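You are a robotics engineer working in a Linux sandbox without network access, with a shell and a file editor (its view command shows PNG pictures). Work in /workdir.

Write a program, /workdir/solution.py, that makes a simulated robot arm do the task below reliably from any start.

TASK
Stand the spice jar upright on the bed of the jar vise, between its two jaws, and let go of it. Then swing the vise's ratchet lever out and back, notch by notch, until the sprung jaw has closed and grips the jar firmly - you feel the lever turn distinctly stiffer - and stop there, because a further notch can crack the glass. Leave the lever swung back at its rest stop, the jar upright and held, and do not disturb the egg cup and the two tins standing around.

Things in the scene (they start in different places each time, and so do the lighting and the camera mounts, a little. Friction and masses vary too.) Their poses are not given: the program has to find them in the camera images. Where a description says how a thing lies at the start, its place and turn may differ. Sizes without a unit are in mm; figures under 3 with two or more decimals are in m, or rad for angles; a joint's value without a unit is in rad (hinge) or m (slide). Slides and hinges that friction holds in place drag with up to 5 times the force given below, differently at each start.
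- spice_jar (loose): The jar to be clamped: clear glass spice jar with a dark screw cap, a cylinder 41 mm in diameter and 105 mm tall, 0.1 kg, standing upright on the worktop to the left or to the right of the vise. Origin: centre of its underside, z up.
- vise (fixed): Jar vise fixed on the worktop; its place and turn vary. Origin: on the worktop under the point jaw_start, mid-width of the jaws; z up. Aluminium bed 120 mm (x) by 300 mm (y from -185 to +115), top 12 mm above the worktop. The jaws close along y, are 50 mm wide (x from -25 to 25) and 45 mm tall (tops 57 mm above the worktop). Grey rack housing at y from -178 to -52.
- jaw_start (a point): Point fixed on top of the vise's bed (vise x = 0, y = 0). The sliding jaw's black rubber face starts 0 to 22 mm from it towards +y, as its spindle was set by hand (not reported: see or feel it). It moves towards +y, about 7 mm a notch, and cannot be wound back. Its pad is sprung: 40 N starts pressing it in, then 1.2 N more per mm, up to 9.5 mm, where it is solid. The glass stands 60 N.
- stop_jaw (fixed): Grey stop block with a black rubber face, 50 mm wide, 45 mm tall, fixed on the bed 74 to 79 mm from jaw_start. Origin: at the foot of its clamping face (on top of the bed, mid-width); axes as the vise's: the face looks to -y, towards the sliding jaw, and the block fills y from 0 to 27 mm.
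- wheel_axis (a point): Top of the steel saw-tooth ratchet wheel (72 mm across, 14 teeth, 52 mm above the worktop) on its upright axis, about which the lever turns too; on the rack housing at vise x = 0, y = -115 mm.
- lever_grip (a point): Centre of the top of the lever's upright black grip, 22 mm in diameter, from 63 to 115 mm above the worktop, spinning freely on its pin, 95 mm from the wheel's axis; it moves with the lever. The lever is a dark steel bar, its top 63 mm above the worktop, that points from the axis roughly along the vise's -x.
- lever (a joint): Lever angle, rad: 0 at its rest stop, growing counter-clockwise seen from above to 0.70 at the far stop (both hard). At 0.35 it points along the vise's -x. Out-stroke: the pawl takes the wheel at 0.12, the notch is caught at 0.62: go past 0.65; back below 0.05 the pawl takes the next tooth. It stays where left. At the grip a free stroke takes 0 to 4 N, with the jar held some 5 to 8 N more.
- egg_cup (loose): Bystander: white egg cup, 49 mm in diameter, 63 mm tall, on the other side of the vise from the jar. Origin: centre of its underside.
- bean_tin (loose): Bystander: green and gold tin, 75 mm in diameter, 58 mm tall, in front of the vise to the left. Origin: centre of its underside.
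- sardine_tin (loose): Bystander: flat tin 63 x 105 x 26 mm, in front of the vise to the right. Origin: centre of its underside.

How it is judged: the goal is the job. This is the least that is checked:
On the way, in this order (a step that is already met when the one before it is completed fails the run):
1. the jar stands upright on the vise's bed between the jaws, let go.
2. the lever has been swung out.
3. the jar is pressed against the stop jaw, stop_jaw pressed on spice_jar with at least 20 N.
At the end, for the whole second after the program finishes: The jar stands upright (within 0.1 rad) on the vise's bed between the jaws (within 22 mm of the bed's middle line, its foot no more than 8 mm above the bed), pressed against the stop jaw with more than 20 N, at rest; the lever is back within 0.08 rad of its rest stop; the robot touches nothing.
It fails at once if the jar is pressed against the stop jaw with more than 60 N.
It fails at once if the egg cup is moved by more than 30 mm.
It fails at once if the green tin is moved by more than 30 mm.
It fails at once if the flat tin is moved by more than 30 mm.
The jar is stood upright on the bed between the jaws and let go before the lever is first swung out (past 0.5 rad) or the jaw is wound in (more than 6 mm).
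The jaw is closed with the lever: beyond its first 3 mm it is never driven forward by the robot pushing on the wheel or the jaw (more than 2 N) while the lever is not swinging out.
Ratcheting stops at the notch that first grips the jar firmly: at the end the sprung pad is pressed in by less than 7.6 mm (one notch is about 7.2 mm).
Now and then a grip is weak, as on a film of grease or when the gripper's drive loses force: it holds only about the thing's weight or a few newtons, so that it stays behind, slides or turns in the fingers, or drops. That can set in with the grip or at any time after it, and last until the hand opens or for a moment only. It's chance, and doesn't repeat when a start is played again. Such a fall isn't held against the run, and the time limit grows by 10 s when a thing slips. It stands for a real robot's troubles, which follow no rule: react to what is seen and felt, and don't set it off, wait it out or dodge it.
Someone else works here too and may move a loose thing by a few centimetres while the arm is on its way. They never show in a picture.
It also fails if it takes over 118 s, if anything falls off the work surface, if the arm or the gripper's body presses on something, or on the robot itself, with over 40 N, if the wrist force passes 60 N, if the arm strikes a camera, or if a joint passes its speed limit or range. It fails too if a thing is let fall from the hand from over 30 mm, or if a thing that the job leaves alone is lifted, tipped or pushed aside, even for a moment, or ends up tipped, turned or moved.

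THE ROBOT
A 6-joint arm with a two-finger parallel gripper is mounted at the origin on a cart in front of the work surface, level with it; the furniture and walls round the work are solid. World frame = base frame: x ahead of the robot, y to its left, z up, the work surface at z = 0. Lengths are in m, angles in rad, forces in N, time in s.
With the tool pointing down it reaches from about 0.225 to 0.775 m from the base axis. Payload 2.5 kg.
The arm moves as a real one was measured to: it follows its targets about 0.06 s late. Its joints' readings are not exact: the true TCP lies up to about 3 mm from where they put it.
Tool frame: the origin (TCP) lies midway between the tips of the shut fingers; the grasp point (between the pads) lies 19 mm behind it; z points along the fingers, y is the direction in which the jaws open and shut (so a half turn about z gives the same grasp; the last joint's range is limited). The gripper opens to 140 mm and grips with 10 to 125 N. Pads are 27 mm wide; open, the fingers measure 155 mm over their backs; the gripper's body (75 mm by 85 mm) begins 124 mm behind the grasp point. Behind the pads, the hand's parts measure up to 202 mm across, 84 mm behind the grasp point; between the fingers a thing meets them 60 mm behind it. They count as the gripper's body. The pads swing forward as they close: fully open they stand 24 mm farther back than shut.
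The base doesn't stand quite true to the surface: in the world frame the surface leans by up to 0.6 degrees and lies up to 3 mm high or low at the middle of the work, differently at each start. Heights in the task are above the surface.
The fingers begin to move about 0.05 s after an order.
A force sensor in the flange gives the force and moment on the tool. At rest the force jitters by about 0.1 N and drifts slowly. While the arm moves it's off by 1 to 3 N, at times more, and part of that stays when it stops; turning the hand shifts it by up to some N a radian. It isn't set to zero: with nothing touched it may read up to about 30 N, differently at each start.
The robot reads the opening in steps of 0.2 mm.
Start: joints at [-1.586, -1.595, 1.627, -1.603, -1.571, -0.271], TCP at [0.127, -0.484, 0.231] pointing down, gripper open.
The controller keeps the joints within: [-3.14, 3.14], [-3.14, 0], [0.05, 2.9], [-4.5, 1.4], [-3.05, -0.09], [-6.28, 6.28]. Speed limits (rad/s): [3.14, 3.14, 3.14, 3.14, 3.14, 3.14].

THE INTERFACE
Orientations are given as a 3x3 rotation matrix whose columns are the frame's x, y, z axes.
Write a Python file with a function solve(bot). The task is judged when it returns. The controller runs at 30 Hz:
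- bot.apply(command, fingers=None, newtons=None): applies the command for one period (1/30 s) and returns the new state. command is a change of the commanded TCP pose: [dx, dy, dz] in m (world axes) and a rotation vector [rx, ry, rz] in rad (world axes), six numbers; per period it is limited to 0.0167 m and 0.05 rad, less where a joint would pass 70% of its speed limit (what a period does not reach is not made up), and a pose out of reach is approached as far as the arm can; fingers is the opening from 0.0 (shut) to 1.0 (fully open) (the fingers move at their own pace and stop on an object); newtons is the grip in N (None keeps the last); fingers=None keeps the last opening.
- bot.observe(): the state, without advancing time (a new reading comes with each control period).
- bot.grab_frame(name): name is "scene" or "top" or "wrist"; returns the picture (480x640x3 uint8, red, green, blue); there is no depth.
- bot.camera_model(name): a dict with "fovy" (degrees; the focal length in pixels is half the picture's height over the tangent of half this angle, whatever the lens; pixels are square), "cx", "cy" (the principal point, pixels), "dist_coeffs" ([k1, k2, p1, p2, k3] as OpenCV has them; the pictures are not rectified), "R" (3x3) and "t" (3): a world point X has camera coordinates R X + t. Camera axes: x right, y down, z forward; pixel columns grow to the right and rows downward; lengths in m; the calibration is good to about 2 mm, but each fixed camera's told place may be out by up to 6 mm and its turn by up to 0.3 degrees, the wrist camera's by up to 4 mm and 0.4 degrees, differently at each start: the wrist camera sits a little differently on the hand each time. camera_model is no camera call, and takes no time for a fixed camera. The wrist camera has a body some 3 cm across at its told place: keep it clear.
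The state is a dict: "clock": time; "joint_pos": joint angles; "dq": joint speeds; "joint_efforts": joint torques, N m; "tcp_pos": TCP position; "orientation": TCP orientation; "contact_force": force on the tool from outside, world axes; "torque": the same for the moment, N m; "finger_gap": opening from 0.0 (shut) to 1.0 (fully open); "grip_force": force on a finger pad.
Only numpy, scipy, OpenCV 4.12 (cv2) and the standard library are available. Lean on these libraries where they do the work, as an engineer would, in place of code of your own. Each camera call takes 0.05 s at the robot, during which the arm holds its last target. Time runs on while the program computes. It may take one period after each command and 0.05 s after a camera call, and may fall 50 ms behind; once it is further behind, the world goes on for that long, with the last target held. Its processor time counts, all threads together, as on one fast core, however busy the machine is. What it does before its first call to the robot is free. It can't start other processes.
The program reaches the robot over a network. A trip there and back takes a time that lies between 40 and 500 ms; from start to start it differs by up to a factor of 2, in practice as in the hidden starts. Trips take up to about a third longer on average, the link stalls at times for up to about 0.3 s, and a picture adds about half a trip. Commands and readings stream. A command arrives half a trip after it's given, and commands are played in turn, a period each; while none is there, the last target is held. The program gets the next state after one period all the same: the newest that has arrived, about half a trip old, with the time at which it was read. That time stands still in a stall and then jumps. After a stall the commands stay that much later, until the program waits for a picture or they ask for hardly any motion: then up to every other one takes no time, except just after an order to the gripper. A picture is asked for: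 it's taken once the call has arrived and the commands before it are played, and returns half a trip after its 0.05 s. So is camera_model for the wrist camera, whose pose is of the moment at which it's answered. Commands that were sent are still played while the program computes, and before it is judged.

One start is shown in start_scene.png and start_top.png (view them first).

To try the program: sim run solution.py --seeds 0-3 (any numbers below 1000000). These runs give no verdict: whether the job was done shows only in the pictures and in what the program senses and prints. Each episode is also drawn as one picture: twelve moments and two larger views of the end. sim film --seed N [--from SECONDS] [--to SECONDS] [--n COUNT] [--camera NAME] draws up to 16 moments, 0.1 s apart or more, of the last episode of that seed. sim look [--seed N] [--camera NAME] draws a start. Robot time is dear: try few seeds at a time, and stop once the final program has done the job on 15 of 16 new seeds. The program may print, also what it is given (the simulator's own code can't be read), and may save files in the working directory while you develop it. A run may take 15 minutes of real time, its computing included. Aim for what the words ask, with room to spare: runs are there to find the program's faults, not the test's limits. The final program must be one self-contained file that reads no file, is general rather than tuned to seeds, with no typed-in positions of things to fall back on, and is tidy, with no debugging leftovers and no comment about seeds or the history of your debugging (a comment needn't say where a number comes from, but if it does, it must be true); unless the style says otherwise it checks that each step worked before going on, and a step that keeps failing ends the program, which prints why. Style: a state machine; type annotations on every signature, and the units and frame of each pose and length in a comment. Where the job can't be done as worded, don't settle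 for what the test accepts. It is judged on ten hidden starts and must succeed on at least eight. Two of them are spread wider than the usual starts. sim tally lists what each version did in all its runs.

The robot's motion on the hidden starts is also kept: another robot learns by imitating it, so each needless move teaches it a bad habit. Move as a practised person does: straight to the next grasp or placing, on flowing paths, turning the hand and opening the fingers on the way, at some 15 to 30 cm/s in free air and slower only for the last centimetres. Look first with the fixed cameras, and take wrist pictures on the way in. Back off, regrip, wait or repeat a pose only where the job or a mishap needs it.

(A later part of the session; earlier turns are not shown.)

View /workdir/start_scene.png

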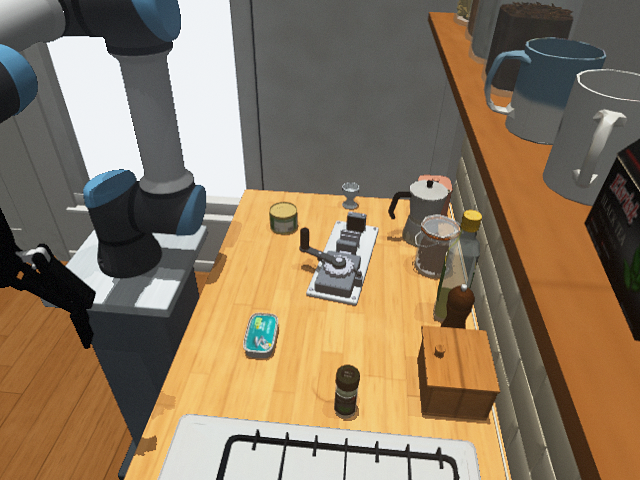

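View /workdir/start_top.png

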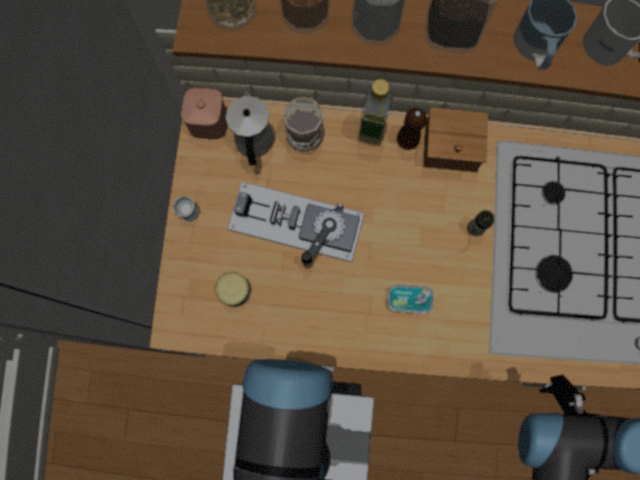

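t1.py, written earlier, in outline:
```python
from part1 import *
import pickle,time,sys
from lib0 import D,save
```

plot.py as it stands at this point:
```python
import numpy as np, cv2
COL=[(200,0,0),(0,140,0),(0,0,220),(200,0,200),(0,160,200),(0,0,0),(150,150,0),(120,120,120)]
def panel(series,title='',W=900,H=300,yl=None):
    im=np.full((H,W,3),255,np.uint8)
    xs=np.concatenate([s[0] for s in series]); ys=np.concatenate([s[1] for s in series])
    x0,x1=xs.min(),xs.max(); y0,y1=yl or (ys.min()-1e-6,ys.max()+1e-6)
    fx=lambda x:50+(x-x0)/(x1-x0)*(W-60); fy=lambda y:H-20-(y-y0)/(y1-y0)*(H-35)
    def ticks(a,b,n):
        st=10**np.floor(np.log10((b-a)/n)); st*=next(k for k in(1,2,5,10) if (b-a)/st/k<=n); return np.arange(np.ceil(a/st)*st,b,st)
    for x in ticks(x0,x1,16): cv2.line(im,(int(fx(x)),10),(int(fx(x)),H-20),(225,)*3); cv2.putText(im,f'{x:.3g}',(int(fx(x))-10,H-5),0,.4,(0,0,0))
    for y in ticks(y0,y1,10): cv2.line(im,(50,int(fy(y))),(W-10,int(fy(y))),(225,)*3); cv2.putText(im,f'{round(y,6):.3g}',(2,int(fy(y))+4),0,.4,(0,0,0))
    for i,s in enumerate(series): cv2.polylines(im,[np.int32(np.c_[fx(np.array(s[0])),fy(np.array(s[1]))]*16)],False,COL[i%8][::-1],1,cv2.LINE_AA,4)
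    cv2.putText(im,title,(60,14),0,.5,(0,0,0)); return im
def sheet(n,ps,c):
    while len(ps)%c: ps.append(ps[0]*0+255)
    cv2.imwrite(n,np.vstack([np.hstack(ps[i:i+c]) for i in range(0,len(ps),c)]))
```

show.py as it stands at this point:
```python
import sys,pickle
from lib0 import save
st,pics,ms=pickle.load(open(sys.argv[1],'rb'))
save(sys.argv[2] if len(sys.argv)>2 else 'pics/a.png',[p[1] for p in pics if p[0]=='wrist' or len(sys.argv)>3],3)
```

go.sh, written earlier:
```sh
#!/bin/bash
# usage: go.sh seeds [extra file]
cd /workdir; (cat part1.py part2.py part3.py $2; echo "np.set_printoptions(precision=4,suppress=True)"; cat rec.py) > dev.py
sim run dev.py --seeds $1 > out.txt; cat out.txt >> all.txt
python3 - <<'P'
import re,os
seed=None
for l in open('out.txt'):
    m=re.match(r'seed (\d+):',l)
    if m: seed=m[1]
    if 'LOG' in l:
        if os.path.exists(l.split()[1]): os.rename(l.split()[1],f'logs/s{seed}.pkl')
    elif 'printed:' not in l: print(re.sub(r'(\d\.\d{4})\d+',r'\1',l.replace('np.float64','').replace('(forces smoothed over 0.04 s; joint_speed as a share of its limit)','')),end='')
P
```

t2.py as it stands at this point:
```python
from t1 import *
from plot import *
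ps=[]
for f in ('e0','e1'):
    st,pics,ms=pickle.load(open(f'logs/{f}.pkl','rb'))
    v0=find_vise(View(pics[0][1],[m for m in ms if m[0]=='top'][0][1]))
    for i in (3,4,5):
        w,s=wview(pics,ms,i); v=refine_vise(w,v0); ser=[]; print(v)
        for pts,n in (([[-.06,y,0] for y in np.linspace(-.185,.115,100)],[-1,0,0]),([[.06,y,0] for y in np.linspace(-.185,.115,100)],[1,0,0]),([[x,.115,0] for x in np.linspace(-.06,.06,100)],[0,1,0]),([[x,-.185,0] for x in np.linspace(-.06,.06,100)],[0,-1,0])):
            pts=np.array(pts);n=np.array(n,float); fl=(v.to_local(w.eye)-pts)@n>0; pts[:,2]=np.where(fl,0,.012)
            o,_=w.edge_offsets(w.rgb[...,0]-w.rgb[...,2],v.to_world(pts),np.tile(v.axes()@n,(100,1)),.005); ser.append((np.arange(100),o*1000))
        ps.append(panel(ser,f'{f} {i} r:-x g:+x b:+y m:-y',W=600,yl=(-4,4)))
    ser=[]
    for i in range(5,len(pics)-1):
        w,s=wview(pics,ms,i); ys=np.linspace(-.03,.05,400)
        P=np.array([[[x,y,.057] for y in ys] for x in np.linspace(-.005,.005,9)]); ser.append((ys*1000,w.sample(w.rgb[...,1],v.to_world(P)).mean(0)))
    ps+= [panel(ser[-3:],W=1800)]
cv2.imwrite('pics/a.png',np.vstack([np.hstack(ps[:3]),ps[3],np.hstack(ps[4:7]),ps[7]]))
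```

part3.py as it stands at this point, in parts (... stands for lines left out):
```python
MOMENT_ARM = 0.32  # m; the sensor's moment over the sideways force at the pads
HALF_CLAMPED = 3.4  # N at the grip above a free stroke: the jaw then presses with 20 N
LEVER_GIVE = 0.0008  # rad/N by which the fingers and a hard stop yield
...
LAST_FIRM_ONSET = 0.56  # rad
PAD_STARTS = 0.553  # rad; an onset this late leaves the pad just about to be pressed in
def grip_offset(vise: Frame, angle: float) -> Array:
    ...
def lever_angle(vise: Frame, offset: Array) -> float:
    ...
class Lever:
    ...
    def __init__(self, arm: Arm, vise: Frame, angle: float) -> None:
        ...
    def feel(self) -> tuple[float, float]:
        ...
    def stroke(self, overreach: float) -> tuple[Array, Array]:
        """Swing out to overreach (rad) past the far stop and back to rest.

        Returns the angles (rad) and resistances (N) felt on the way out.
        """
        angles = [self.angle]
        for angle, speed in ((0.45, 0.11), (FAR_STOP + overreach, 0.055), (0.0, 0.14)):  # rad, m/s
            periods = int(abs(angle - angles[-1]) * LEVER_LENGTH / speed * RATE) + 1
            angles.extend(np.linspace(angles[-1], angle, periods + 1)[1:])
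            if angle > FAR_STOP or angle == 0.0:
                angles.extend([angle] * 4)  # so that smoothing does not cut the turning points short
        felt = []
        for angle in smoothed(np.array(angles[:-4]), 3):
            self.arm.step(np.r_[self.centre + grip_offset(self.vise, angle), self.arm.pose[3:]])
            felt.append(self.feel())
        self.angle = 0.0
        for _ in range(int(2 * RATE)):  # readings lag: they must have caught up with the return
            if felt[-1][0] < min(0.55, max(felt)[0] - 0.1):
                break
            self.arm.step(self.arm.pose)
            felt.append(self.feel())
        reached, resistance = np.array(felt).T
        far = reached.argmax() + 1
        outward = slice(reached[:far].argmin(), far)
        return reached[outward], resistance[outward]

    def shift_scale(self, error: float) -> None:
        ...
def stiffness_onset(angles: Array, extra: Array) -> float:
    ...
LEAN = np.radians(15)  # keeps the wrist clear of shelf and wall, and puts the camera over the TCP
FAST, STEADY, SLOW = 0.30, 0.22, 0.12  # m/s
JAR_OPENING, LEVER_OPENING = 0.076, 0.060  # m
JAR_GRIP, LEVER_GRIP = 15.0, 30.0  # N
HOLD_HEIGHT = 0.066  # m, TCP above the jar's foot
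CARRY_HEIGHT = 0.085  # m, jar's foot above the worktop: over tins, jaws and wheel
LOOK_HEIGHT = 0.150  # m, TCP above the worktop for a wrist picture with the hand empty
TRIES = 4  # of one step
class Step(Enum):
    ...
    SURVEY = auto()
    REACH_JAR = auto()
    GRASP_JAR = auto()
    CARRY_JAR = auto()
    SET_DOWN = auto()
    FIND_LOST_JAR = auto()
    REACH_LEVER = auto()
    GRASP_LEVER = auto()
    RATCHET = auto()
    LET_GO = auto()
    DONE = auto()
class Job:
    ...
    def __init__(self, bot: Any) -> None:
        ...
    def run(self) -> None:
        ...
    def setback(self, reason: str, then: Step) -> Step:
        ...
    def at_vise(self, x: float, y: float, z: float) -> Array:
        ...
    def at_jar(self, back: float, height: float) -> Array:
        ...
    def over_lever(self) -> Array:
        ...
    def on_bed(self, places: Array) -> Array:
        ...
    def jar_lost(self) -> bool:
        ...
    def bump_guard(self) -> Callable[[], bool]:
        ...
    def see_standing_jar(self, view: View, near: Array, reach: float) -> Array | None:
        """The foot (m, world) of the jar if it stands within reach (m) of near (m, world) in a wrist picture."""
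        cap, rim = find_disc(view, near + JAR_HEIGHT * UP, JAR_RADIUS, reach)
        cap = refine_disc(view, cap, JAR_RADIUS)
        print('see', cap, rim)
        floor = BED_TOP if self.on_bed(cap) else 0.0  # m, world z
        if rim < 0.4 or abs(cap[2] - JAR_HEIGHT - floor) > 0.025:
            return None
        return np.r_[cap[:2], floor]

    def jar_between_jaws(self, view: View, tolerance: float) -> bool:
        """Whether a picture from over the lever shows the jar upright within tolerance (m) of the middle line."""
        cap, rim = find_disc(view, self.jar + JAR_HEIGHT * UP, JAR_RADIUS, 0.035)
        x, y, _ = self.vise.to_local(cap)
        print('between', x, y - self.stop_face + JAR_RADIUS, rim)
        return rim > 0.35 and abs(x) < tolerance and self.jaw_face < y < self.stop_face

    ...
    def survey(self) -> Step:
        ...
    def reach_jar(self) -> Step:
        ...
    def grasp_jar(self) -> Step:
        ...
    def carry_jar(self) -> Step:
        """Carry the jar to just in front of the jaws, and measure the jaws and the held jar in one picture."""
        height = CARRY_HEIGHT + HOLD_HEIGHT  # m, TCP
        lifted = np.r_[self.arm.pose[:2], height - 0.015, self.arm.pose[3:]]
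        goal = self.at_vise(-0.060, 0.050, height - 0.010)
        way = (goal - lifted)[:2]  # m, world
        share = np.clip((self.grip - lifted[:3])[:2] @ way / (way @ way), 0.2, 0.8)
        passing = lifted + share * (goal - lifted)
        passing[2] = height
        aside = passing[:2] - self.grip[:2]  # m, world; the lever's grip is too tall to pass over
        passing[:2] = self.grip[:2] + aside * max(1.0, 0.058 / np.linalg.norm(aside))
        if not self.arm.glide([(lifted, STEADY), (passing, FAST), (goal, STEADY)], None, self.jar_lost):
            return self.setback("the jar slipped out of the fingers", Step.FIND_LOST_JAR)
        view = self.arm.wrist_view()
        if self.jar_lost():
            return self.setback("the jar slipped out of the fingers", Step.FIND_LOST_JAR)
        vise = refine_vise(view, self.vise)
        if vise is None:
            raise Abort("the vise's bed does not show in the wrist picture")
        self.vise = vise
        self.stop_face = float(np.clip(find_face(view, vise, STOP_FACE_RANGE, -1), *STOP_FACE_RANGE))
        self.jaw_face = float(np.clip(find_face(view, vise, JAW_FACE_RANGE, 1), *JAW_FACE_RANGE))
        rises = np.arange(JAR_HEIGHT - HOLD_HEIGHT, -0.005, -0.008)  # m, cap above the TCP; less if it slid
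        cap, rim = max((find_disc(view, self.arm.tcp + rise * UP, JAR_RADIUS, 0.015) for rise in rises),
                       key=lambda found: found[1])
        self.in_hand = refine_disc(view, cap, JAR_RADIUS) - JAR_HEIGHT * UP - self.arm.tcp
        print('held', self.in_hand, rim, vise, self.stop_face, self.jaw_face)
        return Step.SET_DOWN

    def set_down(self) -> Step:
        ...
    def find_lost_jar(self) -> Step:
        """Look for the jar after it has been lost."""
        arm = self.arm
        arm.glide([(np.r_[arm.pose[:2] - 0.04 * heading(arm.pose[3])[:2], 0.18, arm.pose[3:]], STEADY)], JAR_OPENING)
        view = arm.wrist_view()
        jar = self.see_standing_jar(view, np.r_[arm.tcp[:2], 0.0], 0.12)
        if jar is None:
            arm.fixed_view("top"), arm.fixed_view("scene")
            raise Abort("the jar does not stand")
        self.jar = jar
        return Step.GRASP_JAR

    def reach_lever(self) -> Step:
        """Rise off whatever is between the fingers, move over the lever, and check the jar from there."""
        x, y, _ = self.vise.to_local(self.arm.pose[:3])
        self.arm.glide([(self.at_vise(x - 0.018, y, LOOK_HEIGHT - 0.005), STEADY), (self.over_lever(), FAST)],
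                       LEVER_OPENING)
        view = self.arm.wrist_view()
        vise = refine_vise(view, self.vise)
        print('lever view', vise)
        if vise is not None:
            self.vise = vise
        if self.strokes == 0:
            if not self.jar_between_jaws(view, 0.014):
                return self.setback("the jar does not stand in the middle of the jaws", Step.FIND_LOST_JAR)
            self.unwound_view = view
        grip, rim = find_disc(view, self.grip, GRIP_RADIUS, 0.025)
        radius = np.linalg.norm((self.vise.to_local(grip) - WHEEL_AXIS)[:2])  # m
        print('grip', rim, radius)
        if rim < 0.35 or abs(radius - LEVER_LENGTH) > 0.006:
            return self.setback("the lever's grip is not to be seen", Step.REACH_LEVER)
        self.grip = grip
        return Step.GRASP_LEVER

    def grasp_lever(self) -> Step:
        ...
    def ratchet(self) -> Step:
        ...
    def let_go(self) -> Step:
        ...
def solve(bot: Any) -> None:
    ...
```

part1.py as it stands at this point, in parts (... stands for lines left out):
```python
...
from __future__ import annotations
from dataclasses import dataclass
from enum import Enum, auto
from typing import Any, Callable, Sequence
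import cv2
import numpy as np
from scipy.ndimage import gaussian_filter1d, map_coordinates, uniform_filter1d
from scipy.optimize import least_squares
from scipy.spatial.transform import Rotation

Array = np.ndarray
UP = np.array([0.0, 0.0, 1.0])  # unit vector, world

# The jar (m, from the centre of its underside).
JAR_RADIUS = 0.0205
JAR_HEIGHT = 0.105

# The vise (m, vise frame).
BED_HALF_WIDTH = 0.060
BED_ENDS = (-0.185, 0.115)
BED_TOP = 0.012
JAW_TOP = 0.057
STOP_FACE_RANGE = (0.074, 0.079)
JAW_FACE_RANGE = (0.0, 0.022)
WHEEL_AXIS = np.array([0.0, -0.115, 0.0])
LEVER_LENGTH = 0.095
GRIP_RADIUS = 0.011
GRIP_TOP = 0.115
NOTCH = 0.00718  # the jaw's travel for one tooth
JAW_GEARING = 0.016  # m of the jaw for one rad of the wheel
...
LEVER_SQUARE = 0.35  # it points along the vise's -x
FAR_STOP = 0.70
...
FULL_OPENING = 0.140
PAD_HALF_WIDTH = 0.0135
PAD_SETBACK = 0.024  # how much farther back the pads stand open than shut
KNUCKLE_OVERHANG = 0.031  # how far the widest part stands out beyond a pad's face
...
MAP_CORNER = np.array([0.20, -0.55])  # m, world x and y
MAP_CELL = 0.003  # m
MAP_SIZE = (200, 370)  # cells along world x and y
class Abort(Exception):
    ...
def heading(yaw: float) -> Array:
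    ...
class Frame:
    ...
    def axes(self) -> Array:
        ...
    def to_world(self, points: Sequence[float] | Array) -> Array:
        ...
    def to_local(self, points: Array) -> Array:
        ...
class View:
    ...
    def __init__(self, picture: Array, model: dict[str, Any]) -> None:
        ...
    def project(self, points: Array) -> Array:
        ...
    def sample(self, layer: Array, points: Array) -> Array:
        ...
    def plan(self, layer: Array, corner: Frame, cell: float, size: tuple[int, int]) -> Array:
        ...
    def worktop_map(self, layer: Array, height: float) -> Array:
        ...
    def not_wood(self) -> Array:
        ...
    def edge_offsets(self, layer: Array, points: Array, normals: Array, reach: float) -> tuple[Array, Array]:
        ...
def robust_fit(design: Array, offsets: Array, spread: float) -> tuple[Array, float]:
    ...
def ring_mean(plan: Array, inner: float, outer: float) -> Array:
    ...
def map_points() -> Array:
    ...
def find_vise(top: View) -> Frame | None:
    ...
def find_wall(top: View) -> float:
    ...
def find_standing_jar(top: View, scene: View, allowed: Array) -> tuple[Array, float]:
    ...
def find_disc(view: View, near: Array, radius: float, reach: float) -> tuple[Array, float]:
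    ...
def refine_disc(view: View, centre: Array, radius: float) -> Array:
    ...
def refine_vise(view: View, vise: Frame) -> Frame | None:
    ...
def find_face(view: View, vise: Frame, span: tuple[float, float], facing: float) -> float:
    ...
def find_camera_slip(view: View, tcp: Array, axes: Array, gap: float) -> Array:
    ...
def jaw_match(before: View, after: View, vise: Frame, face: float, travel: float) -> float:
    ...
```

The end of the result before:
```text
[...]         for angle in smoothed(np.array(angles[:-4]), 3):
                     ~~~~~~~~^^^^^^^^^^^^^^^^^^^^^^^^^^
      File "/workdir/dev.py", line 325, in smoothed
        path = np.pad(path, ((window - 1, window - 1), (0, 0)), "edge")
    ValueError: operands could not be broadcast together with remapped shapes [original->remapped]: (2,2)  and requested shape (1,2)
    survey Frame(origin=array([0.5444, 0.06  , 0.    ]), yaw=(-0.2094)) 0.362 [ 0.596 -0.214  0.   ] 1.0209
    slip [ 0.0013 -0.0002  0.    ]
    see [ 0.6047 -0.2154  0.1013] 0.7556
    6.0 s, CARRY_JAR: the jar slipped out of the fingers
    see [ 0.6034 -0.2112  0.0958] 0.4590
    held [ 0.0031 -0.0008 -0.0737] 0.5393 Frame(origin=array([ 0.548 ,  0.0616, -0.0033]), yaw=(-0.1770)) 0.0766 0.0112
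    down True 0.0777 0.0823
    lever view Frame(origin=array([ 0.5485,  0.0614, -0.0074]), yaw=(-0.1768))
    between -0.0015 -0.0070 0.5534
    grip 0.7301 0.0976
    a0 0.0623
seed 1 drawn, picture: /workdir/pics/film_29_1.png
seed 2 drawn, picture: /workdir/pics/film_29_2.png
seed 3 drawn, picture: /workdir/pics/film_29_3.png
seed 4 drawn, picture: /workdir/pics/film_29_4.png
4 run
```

```bash
cd /workdir; sed -i 's/smoothed(np.array(angles\[:-4\]), 3):/smoothed(np.c_[angles[:-4]], 3)[:, 0]:/' part3.py; cat > t2.py <<'E'
from t1 import *
from plot import *
ps=[]
for f in ('s1','s2','s3','s4'):
    st,pics,ms=pickle.load(open(f'logs/{f}.pkl','rb'))
    v0=find_vise(View(pics[0][1],[m for m in ms if m[0]=='top'][0][1]))
    for i in (-2,-1):
        w,s=wview(pics,ms,i); v=refine_vise(w,v0); ser=[]; print(v,refine_vise(w,v))
        for pts,n in (([[-.06,y,0] for y in np.linspace(-.185,.115,100)],[-1,0,0]),([[.06,y,0] for y in np.linspace(-.185,.115,100)],[1,0,0]),([[x,.115,0] for x in np.linspace(-.06,.06,100)],[0,1,0]),([[x,-.185,0] for x in np.linspace(-.06,.06,100)],[0,-1,0])):
            pts=np.array(pts);n=np.array(n,float); fl=(v.to_local(w.eye)-pts)@n>0; pts[:,2]=np.where(fl,0,.012)
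            o,_=w.edge_offsets(w.rgb[...,0]-w.rgb[...,2],v.to_world(pts),np.tile(v.axes()@n,(100,1)),.005); ser.append((np.flatnonzero(_>.4*np.percentile(_,90)),1000*o[_>.4*np.percentile(_,90)]))
        ps+=[panel(ser,f'{f} {i} r:-x g:+x b:+y m:-y',W=500,yl=(-4,4)),cv2.resize(pics[i][1][...,::-1],(400,300))]
sheet('pics/a.png',ps,4)
E
python3 t2.py
```

View /workdir/pics/a.png

```text
Frame(origin=array([ 0.5593,  0.0468, -0.0041]), yaw=np.float64(0.19805929736373468)) Frame(origin=array([ 0.5593,  0.0468, -0.0041]), yaw=np.float64(0.19805876180105875))
Frame(origin=array([ 0.559 ,  0.0493, -0.0075]), yaw=np.float64(0.20237722955325546)) Frame(origin=array([ 0.5597,  0.0464, -0.0078]), yaw=np.float64(0.2022157490170785))
Frame(origin=array([ 0.5388,  0.0243, -0.0051]), yaw=np.float64(-0.1818365327304553)) Frame(origin=array([ 0.5388,  0.0243, -0.0051]), yaw=np.float64(-0.18183419584452296))
Frame(origin=array([ 0.5417,  0.0362, -0.0076]), yaw=np.float64(-0.18095624368272384)) Frame(origin=array([ 0.5417,  0.0362, -0.0076]), yaw=np.float64(-0.1809607689961512))
Frame(origin=array([ 0.5916,  0.0226, -0.0035]), yaw=np.float64(0.03191192361642092)) Frame(origin=array([ 0.5916,  0.0226, -0.0035]), yaw=np.float64(0.031911588367345235))
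Frame(origin=array([ 0.5906,  0.0233, -0.0036]), yaw=np.float64(0.0390851209867341)) Frame(origin=array([ 0.5906,  0.0233, -0.0036]), yaw=np.float64(0.03908553031579984))
Frame(origin=array([ 0.5493,  0.0615, -0.003 ]), yaw=np.float64(-0.17704252987514474)) Frame(origin=array([ 0.5493,  0.0615, -0.003 ]), yaw=np.float64(-0.17704270609198022))
Frame(origin=array([ 0.5498,  0.0614, -0.0071]), yaw=np.float64(-0.17685119451415943)) Frame(origin=array([ 0.5498,  0.0614, -0.0071]), yaw=np.float64(-0.17685073195724282))
```

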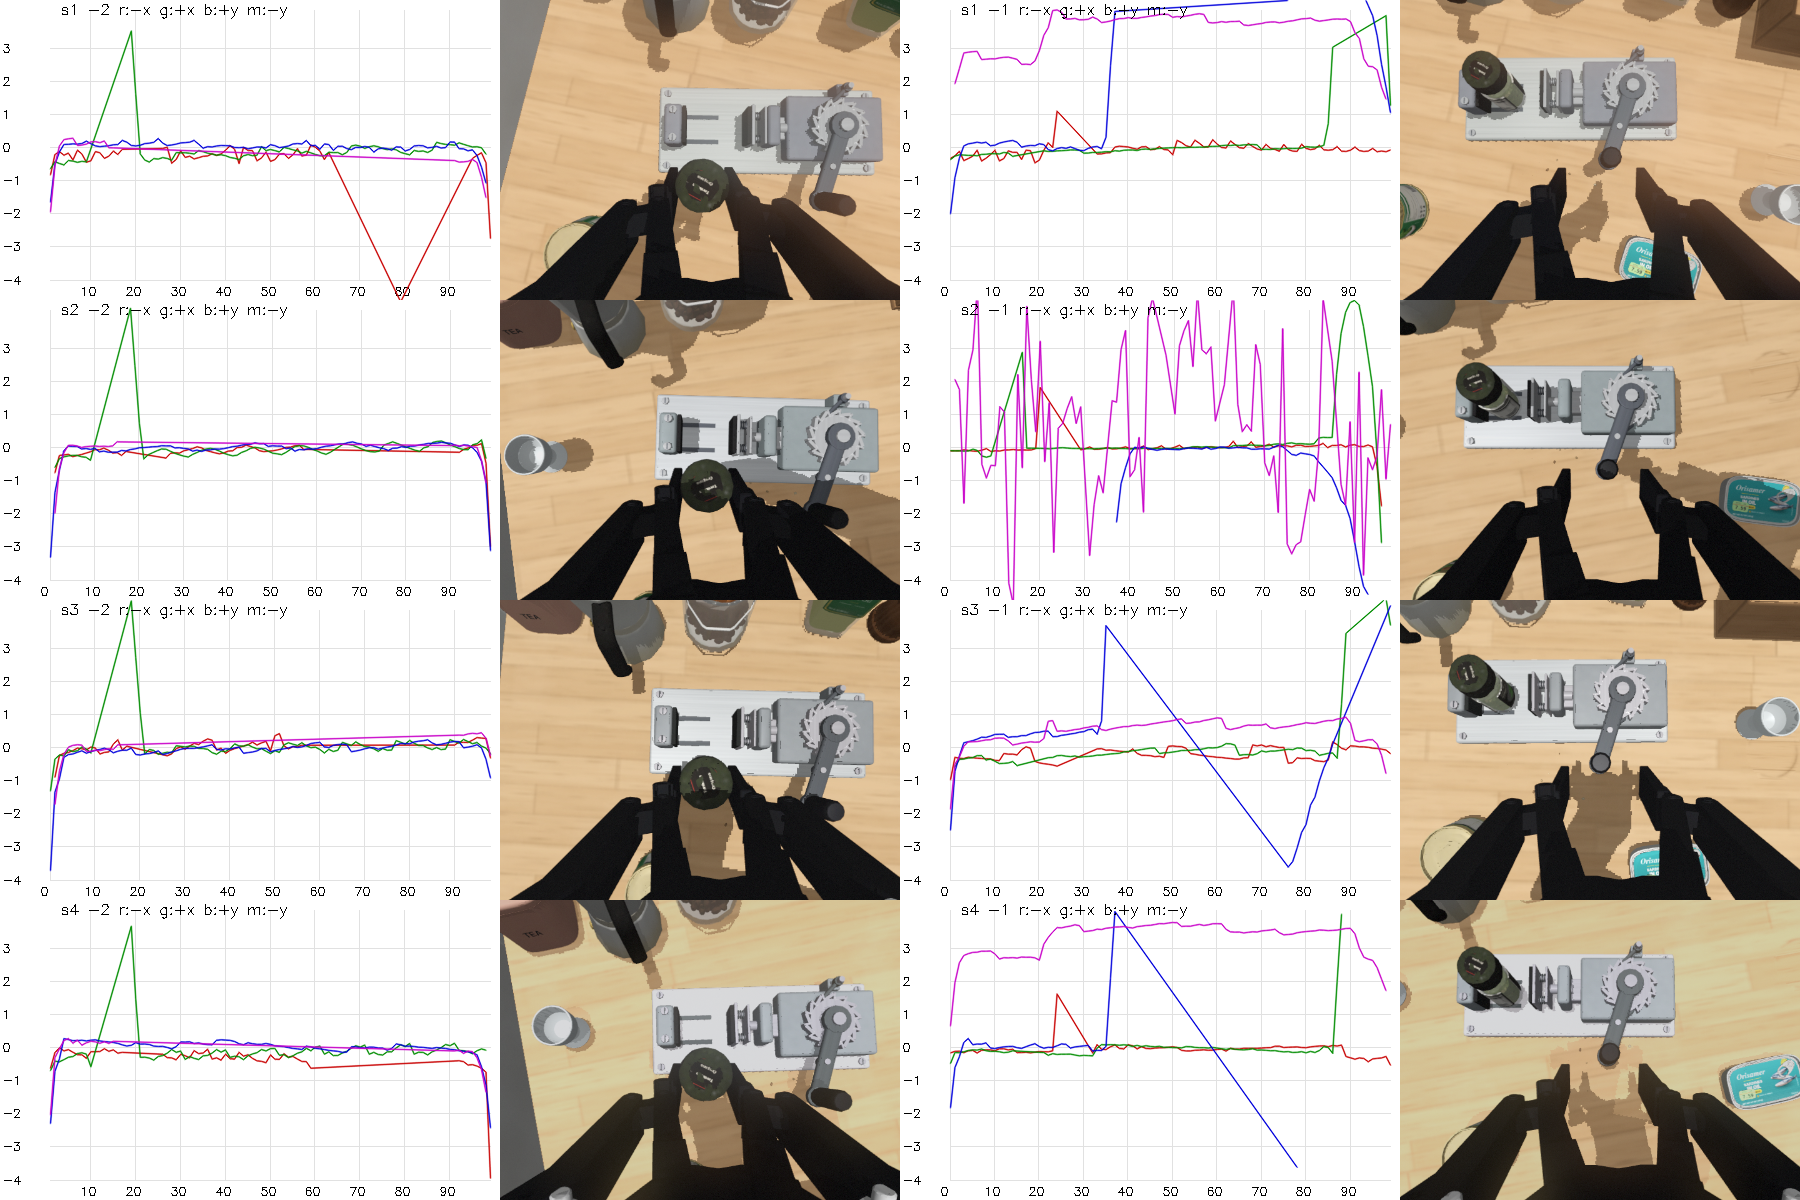

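```bash
cd /workdir; python3 - <<'E'
import pickle,numpy as np
np.set_printoptions(precision=4,suppress=True,linewidth=150)
st,pics,ms=pickle.load(open('logs/s4.pkl','rb'))
for s in st:
    if 4.6<s[3]['clock']<6.4: print(round(s[3]['clock'],2),s[1],s[3]['tcp_pos'],s[3]['contact_force'].round(1),round(s[3]['finger_gap']*140,1),round(s[3]['grip_force'],1))
E
python3 show.py logs/s4.pkl pics/a.png; sim film --seed 4 --from 5 --to 8 --n 12
```

View /workdir/pics/a.png

```text
4.61 None [ 0.6036 -0.2151  0.0708] [-1.3 -1.7 -1.5] 76.0 0.0
4.64 None [ 0.6039 -0.2152  0.0689] [-1.4 -2.2 -2. ] 76.0 0.0
4.67 None [ 0.6042 -0.2152  0.0675] [-1.3 -1.5 -1.7] 76.0 0.0
4.71 None [ 0.6043 -0.2153  0.0666] [-1.5 -1.8 -1.6] 76.0 0.0
4.74 None [ 0.6045 -0.2153  0.0661] [-1.5 -1.7 -1.1] 76.0 0.0
4.78 None [ 0.6045 -0.2153  0.0659] [-1.6 -2.  -1.1] 73.6 0.0
4.81 None [ 0.6046 -0.2153  0.0659] [-1.7 -2.1 -0.9] 66.0 0.0
4.84 None [ 0.6046 -0.2154  0.066 ] [-1.9 -1.7 -0.7] 57.8 0.0
4.87 None [ 0.6046 -0.2154  0.066 ] [-1.5 -1.6 -0.7] 51.5 0.0
4.9 None [ 0.6046 -0.2154  0.0661] [-2.3 -1.8  1.2] 43.3 2.4
4.93 None [ 0.6048 -0.2154  0.0663] [-1.4 -0.3 -1. ] 39.9 16.3
4.97 None [ 0.6048 -0.2154  0.0663] [-1.6 -1.4  0.4] 39.9 16.5
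5.0 None [ 0.6048 -0.2154  0.0663] [-1.5 -1.5  0.4] 39.9 16.5
5.04 None [ 0.6047 -0.2154  0.0663] [-1.6 -1.5  0.2] 39.9 16.5
5.08 None [ 0.6048 -0.2154  0.0663] [-1.5 -1.5  0.3] 39.9 16.5
5.11 None [ 0.6047 -0.2154  0.0663] [-1.9 -1.7  0.1] 39.9 16.5
5.14 None [ 0.6047 -0.2154  0.0663] [-1.5 -1.6  0.3] 39.9 16.5
5.17 None [ 0.6048 -0.2154  0.0663] [-1.5 -1.6 -0.1] 39.9 15.4
5.21 None [ 0.6047 -0.2154  0.0663] [-1.5 -1.8 -0.3] 40.4 8.7
5.24 None [ 0.6047 -0.2154  0.0663] [-1.5 -1.7 -0.4] 40.4 7.4
5.28 None [ 0.6047 -0.2154  0.0662] [-1.6 -1.8 -0.2] 40.4 7.2
5.31 None [ 0.6047 -0.2154  0.0662] [-1.4 -1.9 -0.2] 40.4 7.1
5.34 None [ 0.6047 -0.2154  0.0662] [-1.6 -2.  -0.4] 40.4 7.1
5.38 None [ 0.6046 -0.2154  0.0663] [-2.  -1.5 -1.5] 40.4 7.0
5.4 None [ 0.6045 -0.2154  0.0664] [-1.8 -1.6 -2. ] 40.4 7.0
5.44 None [ 0.6045 -0.2153  0.0673] [-2.3 -1.6 -2.6] 40.4 6.9
5.47 None [ 0.6044 -0.2153  0.0687] [-1.4 -2.2 -3.5] 40.4 6.7
5.51 None [ 0.6043 -0.2152  0.071 ] [-1.7 -1.7 -3.5] 40.4 6.4
5.54 None [ 0.6043 -0.2152  0.0743] [-2.  -2.1 -4.8] 40.4 5.9
5.57 None [ 0.6043 -0.2152  0.0775] [-1.3 -1.  -2.8] 40.4 5.5
5.61 None [ 0.6043 -0.2152  0.0841] [-1.1 -1.5 -2.9] 40.4 4.6
5.64 None [ 0.6044 -0.2152  0.0902] [-1.3 -0.4 -2.2] 40.4 3.5
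5.67 None [ 0.6044 -0.2152  0.0951] [-1.3 -2.4 -1.7] 39.9 4.8
5.7 None [ 0.6045 -0.2152  0.102 ] [-0.8 -2.8 -0.6] 39.5 6.2
5.74 None [ 0.6043 -0.2147  0.1104] [-0.  -4.1  0.2] 32.8 0.0
5.77 None [ 0.6042 -0.214   0.1152] [-1.3 -3.5 -0.2] 22.5 0.0
5.81 None [ 0.6035 -0.2117  0.1225] [-0.8 -3.6  0.7] 5.6 0.0
5.84 None [ 0.6025 -0.2086  0.1274] [-2.1 -4.2  0.1] 0.4 0.0
5.88 None [ 0.601  -0.2041  0.1313] [-1.9 -4.8 -0.5] 0.0 0.0
5.9 None [ 0.5997 -0.1998  0.1336] [-2.2 -4.4 -0.2] 0.0 0.0
5.93 None [ 0.5975 -0.193   0.1358] [-1.8 -4.1 -1.2] 0.0 0.0
5.97 None [ 0.5943 -0.1831  0.1377] [-0.1 -4.5 -1.1] 0.0 0.0
6.0 0.5428571428571428 [ 0.5922 -0.1766  0.1385] [-1.9 -4.1 -1.1] 0.0 0.0
6.04 None [ 0.5885 -0.1651  0.1392] [-1.  -2.7 -2. ] 0.0 0.0
6.08 None [ 0.5855 -0.1558  0.1398] [-1.7 -1.9 -1.1] 0.0 0.0
6.11 None [ 0.5824 -0.1465  0.1403] [-2.2 -1.8 -1.8] 0.0 0.0
6.14 None [ 0.5794 -0.1371  0.1409] [-1.2 -2.  -3.1] 0.0 0.0
6.17 None [ 0.5765 -0.1279  0.1414] [-1.7 -0.4 -2.7] 0.0 0.0
6.21 None [ 0.5737 -0.1193  0.142 ] [-1.4  0.7 -1.2] 0.0 0.0
6.24 None [ 0.5714 -0.1119  0.1425] [-3.1 -0.3 -0.8] 0.0 0.0
6.28 None [ 0.5694 -0.1058  0.1429] [-3.2 -0.9 -1.7] 0.0 0.0
6.3 None [ 0.5682 -0.1021  0.1432] [-3.2 -1.  -0.8] 0.0 0.0
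6.34 None [ 0.5668 -0.0975  0.1436] [-3.  -0.6 -1.5] 0.0 0.0
6.38 None [ 0.5662 -0.0954  0.1437] [-2.5 -0.5 -1.2] 0.0 0.0
picture: /workdir/pics/part_1_4.png
```

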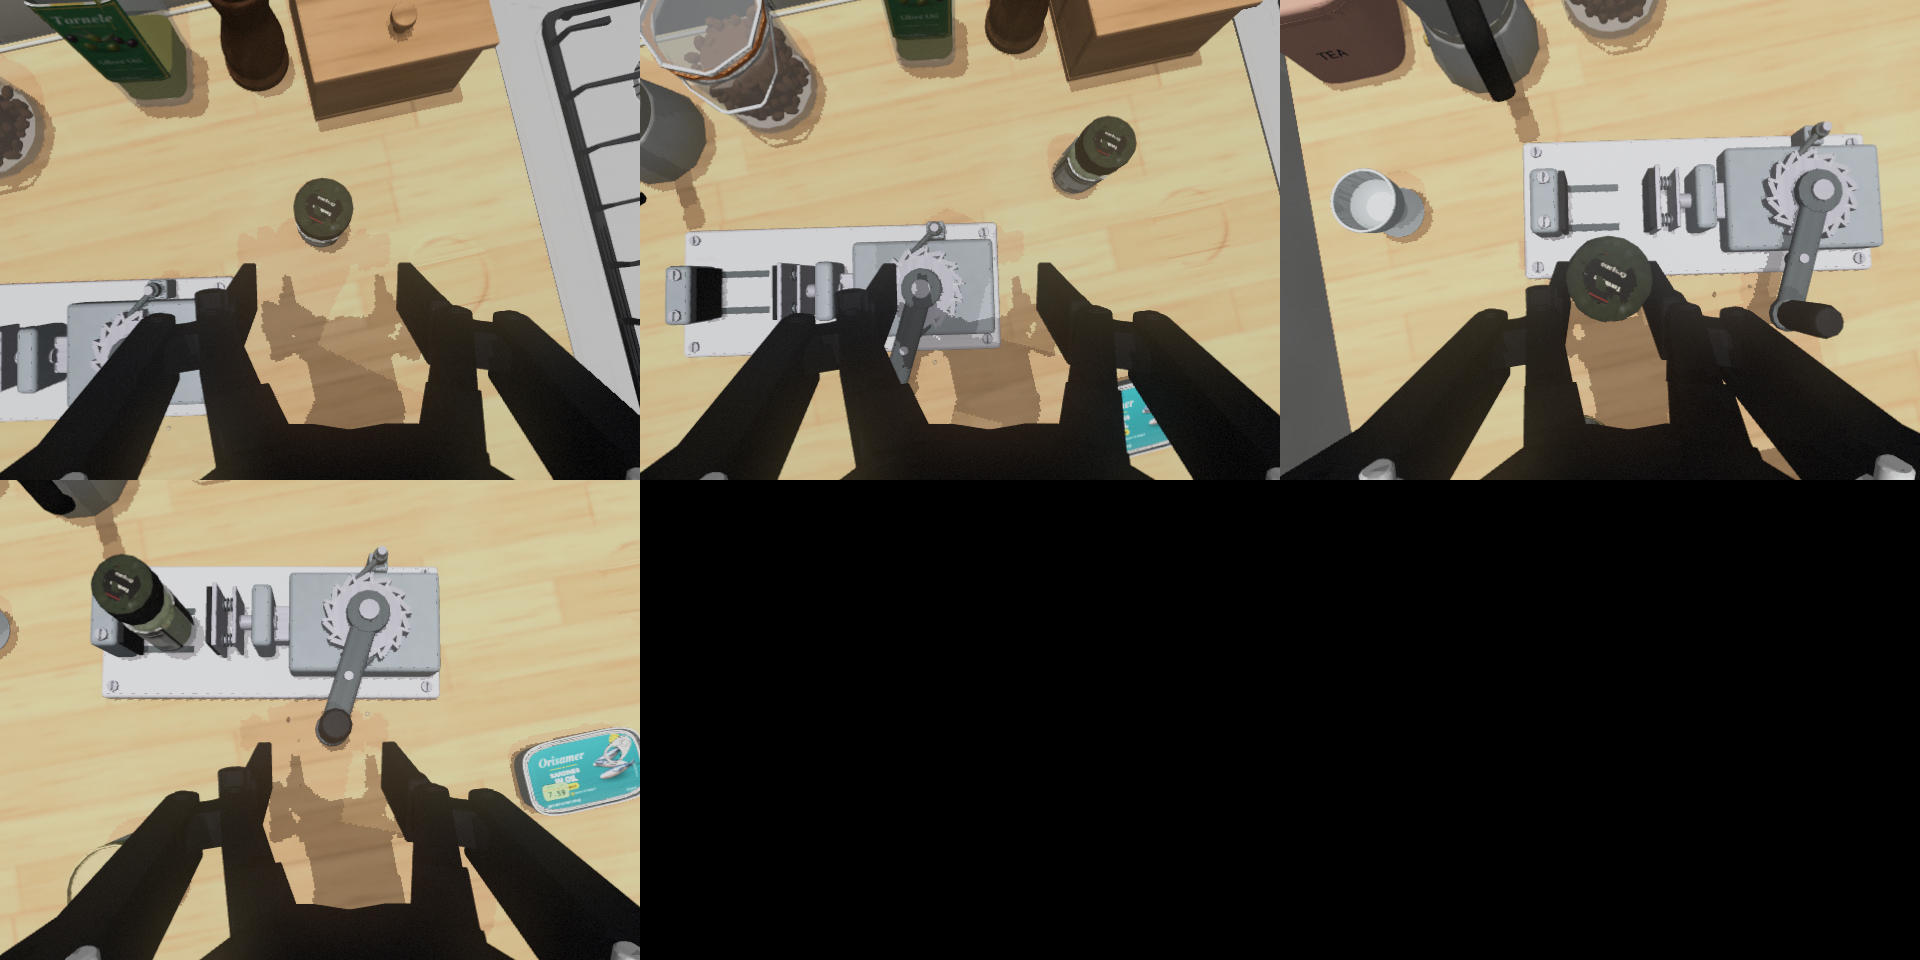

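```bash
cd /workdir; python3 - <<'E'
s=open('part3.py').read()
s=s.replace('''        vise = refine_vise(view, self.vise)
        print('lever view', vise)
        if vise is not None:
            self.vise = vise
''','')
s=s.replace("JAR_HEIGHT * UP, JAR_RADIUS,","JAR_HEIGHT * UP, CAP_RADIUS,").replace("refine_disc(view, cap, JAR_RADIUS)","refine_disc(view, cap, CAP_RADIUS)").replace("rise * UP, JAR_RADIUS","rise * UP, CAP_RADIUS")
s=s.replace('''        if not self.arm.glide([(lifted, STEADY), (passing, FAST), (goal, STEADY)], None, self.jar_lost):
''','''        def lost() -> bool:
            if not self.jar_lost():
                self.jar = self.arm.tcp * [1, 1, 0]  # where it would come down
            return self.jar_lost()

        if not self.arm.glide([(lifted, STEADY), (passing, FAST), (goal, STEADY)], None, lost):
''')
s=s.replace('''        arm.glide([(np.r_[arm.pose[:2] - 0.04 * heading(arm.pose[3])[:2], 0.18, arm.pose[3:]], STEADY)], JAR_OPENING)
        view = arm.wrist_view()
        jar = self.see_standing_jar(view, np.r_[arm.tcp[:2], 0.0], 0.12)
''','''        arm.glide([(self.at_jar(0.040, LOOK_HEIGHT + 0.010), STEADY)], JAR_OPENING)
        jar = self.see_standing_jar(arm.wrist_view(), self.jar, 0.08)
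''')
open('part3.py','w').write(s)
s=open('part1.py').read()
s=s.replace("JAR_HEIGHT = 0.105\n","JAR_HEIGHT = 0.105\nCAP_RADIUS = 0.0202  # as its outline shows in pictures\n")
open('part1.py','w').write(s)
E
./go.sh 1-6
```

```text
seed 1: ran (26.3 s, 0.07 s of it while the program computed)
  peaks : {'wrist_N': 24.83, 'joint_speed': 0.25}
    survey Frame(origin=array([0.5553, 0.0525, 0.    ]), yaw=(0.2094)) 0.368 [0.452 0.311 0.   ] 1.1873
    slip [-0.0022 -0.0028  0.    ]
    see [0.4525 0.315  0.1042] 0.7568
    held [-0.0014 -0.0001 -0.0698] 0.4990 Frame(origin=array([ 0.562 ,  0.0445, -0.0035]), yaw=(0.1980)) 0.0765 0.0
    down True 0.0774 0.0782
    between 4.4262e-17 -0.0070 0.5330
    grip 0.7225 0.0963
    a0 0.0202
    stroke 1 onset inf reach 0.706 end extra [ 0.1 13.8 16.8] gap 0.0203
    scale 0.0055 True 3.5214
    stroke 2 onset inf reach 0.703 end extra [ 0.2 -0.3  4.8] gap 0.0203
    stroke 3 onset inf reach 0.703 end extra [ 0.  -0.2  4.8] gap 0.0203
    stroke 4 onset inf reach 0.703 end extra [ 0.1 -0.2  4.8] gap 0.0203
    stroke 5 onset 0.561 reach 0.701 end extra [6.9 6.2 6. ] gap 0.0203
    stroke 6 onset 0.128 reach 0.699 end extra [7.6 8.1 6.7] gap 0.0203
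    final 5.8967 0.6035 -0.1705 -0.0170
    between 0.0009 0.0030 0.5408
    Done: the jar is clamped and the lever is back at rest.
seed 2: ran (21.82 s, 0.07 s of it while the program computed)
  peaks : {'wrist_N': 16.57, 'joint_speed': 0.24}; upsets: ['spice_jar was moved 19 mm at 2.8 s']
    survey Frame(origin=array([0.5477, 0.0248, 0.    ]), yaw=(-0.1570)) 0.365 [ 0.605 -0.259  0.   ] 1.7120
    slip [-0.0029  0.0006  0.    ]
    see [ 0.6223 -0.2693  0.1034] 0.7740
    held [-0.0008 -0.0001 -0.0723] 0.5186 Frame(origin=array([ 0.5416,  0.0244, -0.0044]), yaw=(-0.1819)) 0.0781 0.0128
    down True 0.0800 0.0799
    between 0.0003 -0.0089 0.5442
    grip 0.7463 0.0940
    a0 0.0448
    stroke 1 onset inf reach 0.718 end extra [-0.1 -0.3  5.3] gap 0.0203
    scale -0.0147 True 4.2259
    stroke 2 onset inf reach 0.704 end extra [ 0.  -0.  -0.3] gap 0.0203
    stroke 3 onset inf reach 0.7 end extra [3.3 3.8 3.6] gap 0.0203
    stroke 4 onset 0.24 reach 0.696 end extra [7.6 7.5 7.2] gap 0.0203
    final 4.0821 0.7814 0.1895 0.0145
    between 0.0016 0.0004 0.5468
    Done: the jar is clamped and the lever is back at rest.
seed 3: ran (25.05 s, 0.07 s of it while the program computed)
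  peaks : {'wrist_N': 17.37, 'joint_speed': 0.3}; upsets: ['spice_jar was moved 25 mm at 3.6 s']
    survey Frame(origin=array([0.5915, 0.0168, 0.    ]), yaw=(0.0523)) 0.353 [0.407 0.302 0.   ] 1.1635
    slip [-0.0008 -0.0003  0.    ]
    see [0.3955 0.342  0.1088] 0.6299
    held [ 0.0002  0.0001 -0.0732] 0.4722 Frame(origin=array([ 0.5924,  0.0224, -0.0033]), yaw=(0.0318)) 0.0765 0.0007
    down True 0.0797 0.0819
    between -0.0009 -0.0069 0.5238
    grip 0.6951 0.0967
    a0 0.0524
    stroke 1 onset inf reach 0.712 end extra [ 0.2  5.  10.9] gap 0.0203
    scale -0.0058 True 3.7499
    stroke 2 onset inf reach 0.703 end extra [ 0.2 -0.1  3.2] gap 0.0203
    stroke 3 onset inf reach 0.703 end extra [ 0.3 -0.1  3.1] gap 0.0203
    stroke 4 onset inf reach 0.703 end extra [ 0.1 -0.1  3.1] gap 0.0203
    stroke 5 onset 0.446 reach 0.697 end extra [7.  6.6 6.5] gap 0.0203
    final 5.0875 0.8753 -0.3579 0.0067
    between 0.0003 0.0029 0.5197
    Done: the jar is clamped and the lever is back at rest.
seed 4: ran (21.97 s, 0.07 s of it while the program computed)
  peaks : {'wrist_N': 29.17, 'joint_speed': 0.22}
    survey Frame(origin=array([0.5444, 0.06  , 0.    ]), yaw=(-0.2094)) 0.362 [ 0.596 -0.214  0.   ] 1.0209
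    slip [ 0.0013 -0.0002  0.    ]
    see [ 0.6041 -0.2151  0.1054] 0.7687
    held [-0.0005 -0.     -0.0706] 0.5091 Frame(origin=array([ 0.548 ,  0.0616, -0.0033]), yaw=(-0.1768)) 0.0766 0.0112
    down True 0.0777 0.0793
    between -0.0009 -0.0071 0.5521
    grip 0.7294 0.0970
    a0 0.0620
    stroke 1 onset inf reach 0.715 end extra [-0.5  9.6 11.7] gap 0.0205
    scale -0.0072 True 3.2743
    stroke 2 onset inf reach 0.705 end extra [-0.2 -0.5  3.4] gap 0.0205
    stroke 3 onset inf reach 0.706 end extra [-0.2 -0.2  4.8] gap 0.0205
    stroke 4 onset 0.285 reach 0.7 end extra [7.  7.2 6.1] gap 0.0205
    final 3.9893 0.7430 0.0574 0.0033
    between -0.0002 6.6741e-05 0.5531
    Done: the jar is clamped and the lever is back at rest.
seed 5: ran (21.78 s, 0.07 s of it while the program computed)
  peaks : {'wrist_N': 19.16, 'joint_speed': 0.31}
    survey Frame(origin=array([ 0.5279, -0.0736,  0.    ]), yaw=(-0.0523)) 0.359 [0.545 0.278 0.   ] 1.4131
    slip [0.0032 0.001  0.    ]
    see [0.5486 0.2881 0.1076] 0.7839
    held [-0.0006  0.     -0.0696] 0.5223 Frame(origin=array([ 0.5324, -0.0731, -0.007 ]), yaw=(-0.0637)) 0.0764 0.0146
    down True 0.0752 0.0746
    between 0.0020 -0.0078 0.5389
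    grip 0.7240 0.0967
    a0 0.0249
    stroke 1 onset inf reach 0.713 end extra [0.1 7.7 9.4] gap 0.0203
    scale -0.0058 True 1.4893
    stroke 2 onset inf reach 0.701 end extra [ 0.3  0.4 -2. ] gap 0.0203
    stroke 3 onset 0.474 reach 0.697 end extra [6.8 6.7 6.6] gap 0.0203
    final 3.0775 0.8292 -0.0806 -0.0073
    between 0.0023 0.0031 0.5520
    Done: the jar is clamped and the lever is back at rest.
seed 6: ran (24.52 s, 0.07 s of it while the program computed)
  peaks : {'wrist_N': 23.15, 'joint_speed': 0.25}
    survey Frame(origin=array([ 0.5473, -0.0105,  0.    ]), yaw=(-0.0523)) 0.359 [ 0.506 -0.313  0.   ] 0.7769
    slip [-0.0014  0.001   0.    ]
    see [ 0.5115 -0.3119  0.1091] 0.7766
    held [-0.001  -0.0002 -0.0645] 0.5223 Frame(origin=array([ 0.5452, -0.0063,  0.0016]), yaw=(-0.0499)) 0.0777 0.0013
    down True 0.0783 0.0780
    between 1.4007e-17 -0.0070 0.5542
    grip 0.7579 0.0951
    a0 0.0564
    stroke 1 onset inf reach 0.718 end extra [ 2.8  9.4 10.1] gap 0.0203
    scale -0.0116 True 3.7124
    stroke 2 onset inf reach 0.706 end extra [-0.3  2.2  3.9] gap 0.0203
    stroke 3 onset inf reach 0.705 end extra [-0.3  2.1  3.3] gap 0.0203
    stroke 4 onset inf reach 0.706 end extra [ 0.1 -0.2  3.5] gap 0.0203
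    stroke 5 onset 0.501 reach 0.702 end extra [6.6 6.5 6.4] gap 0.0203
    final 5.0424 0.6959 -0.2788 0.0020
    between 0.0006 4.1184e-05 0.5557
    Done: the jar is clamped and the lever is back at rest.
seed 1 drawn, picture: /workdir/pics/film_35_1.png
seed 2 drawn, picture: /workdir/pics/film_35_2.png
seed 3 drawn, picture: /workdir/pics/film_35_3.png
seed 4 drawn, picture: /workdir/pics/film_35_4.png
seed 5 drawn, picture: /workdir/pics/film_35_5.png
seed 6 drawn, picture: /workdir/pics/film_35_6.png
6 run
```

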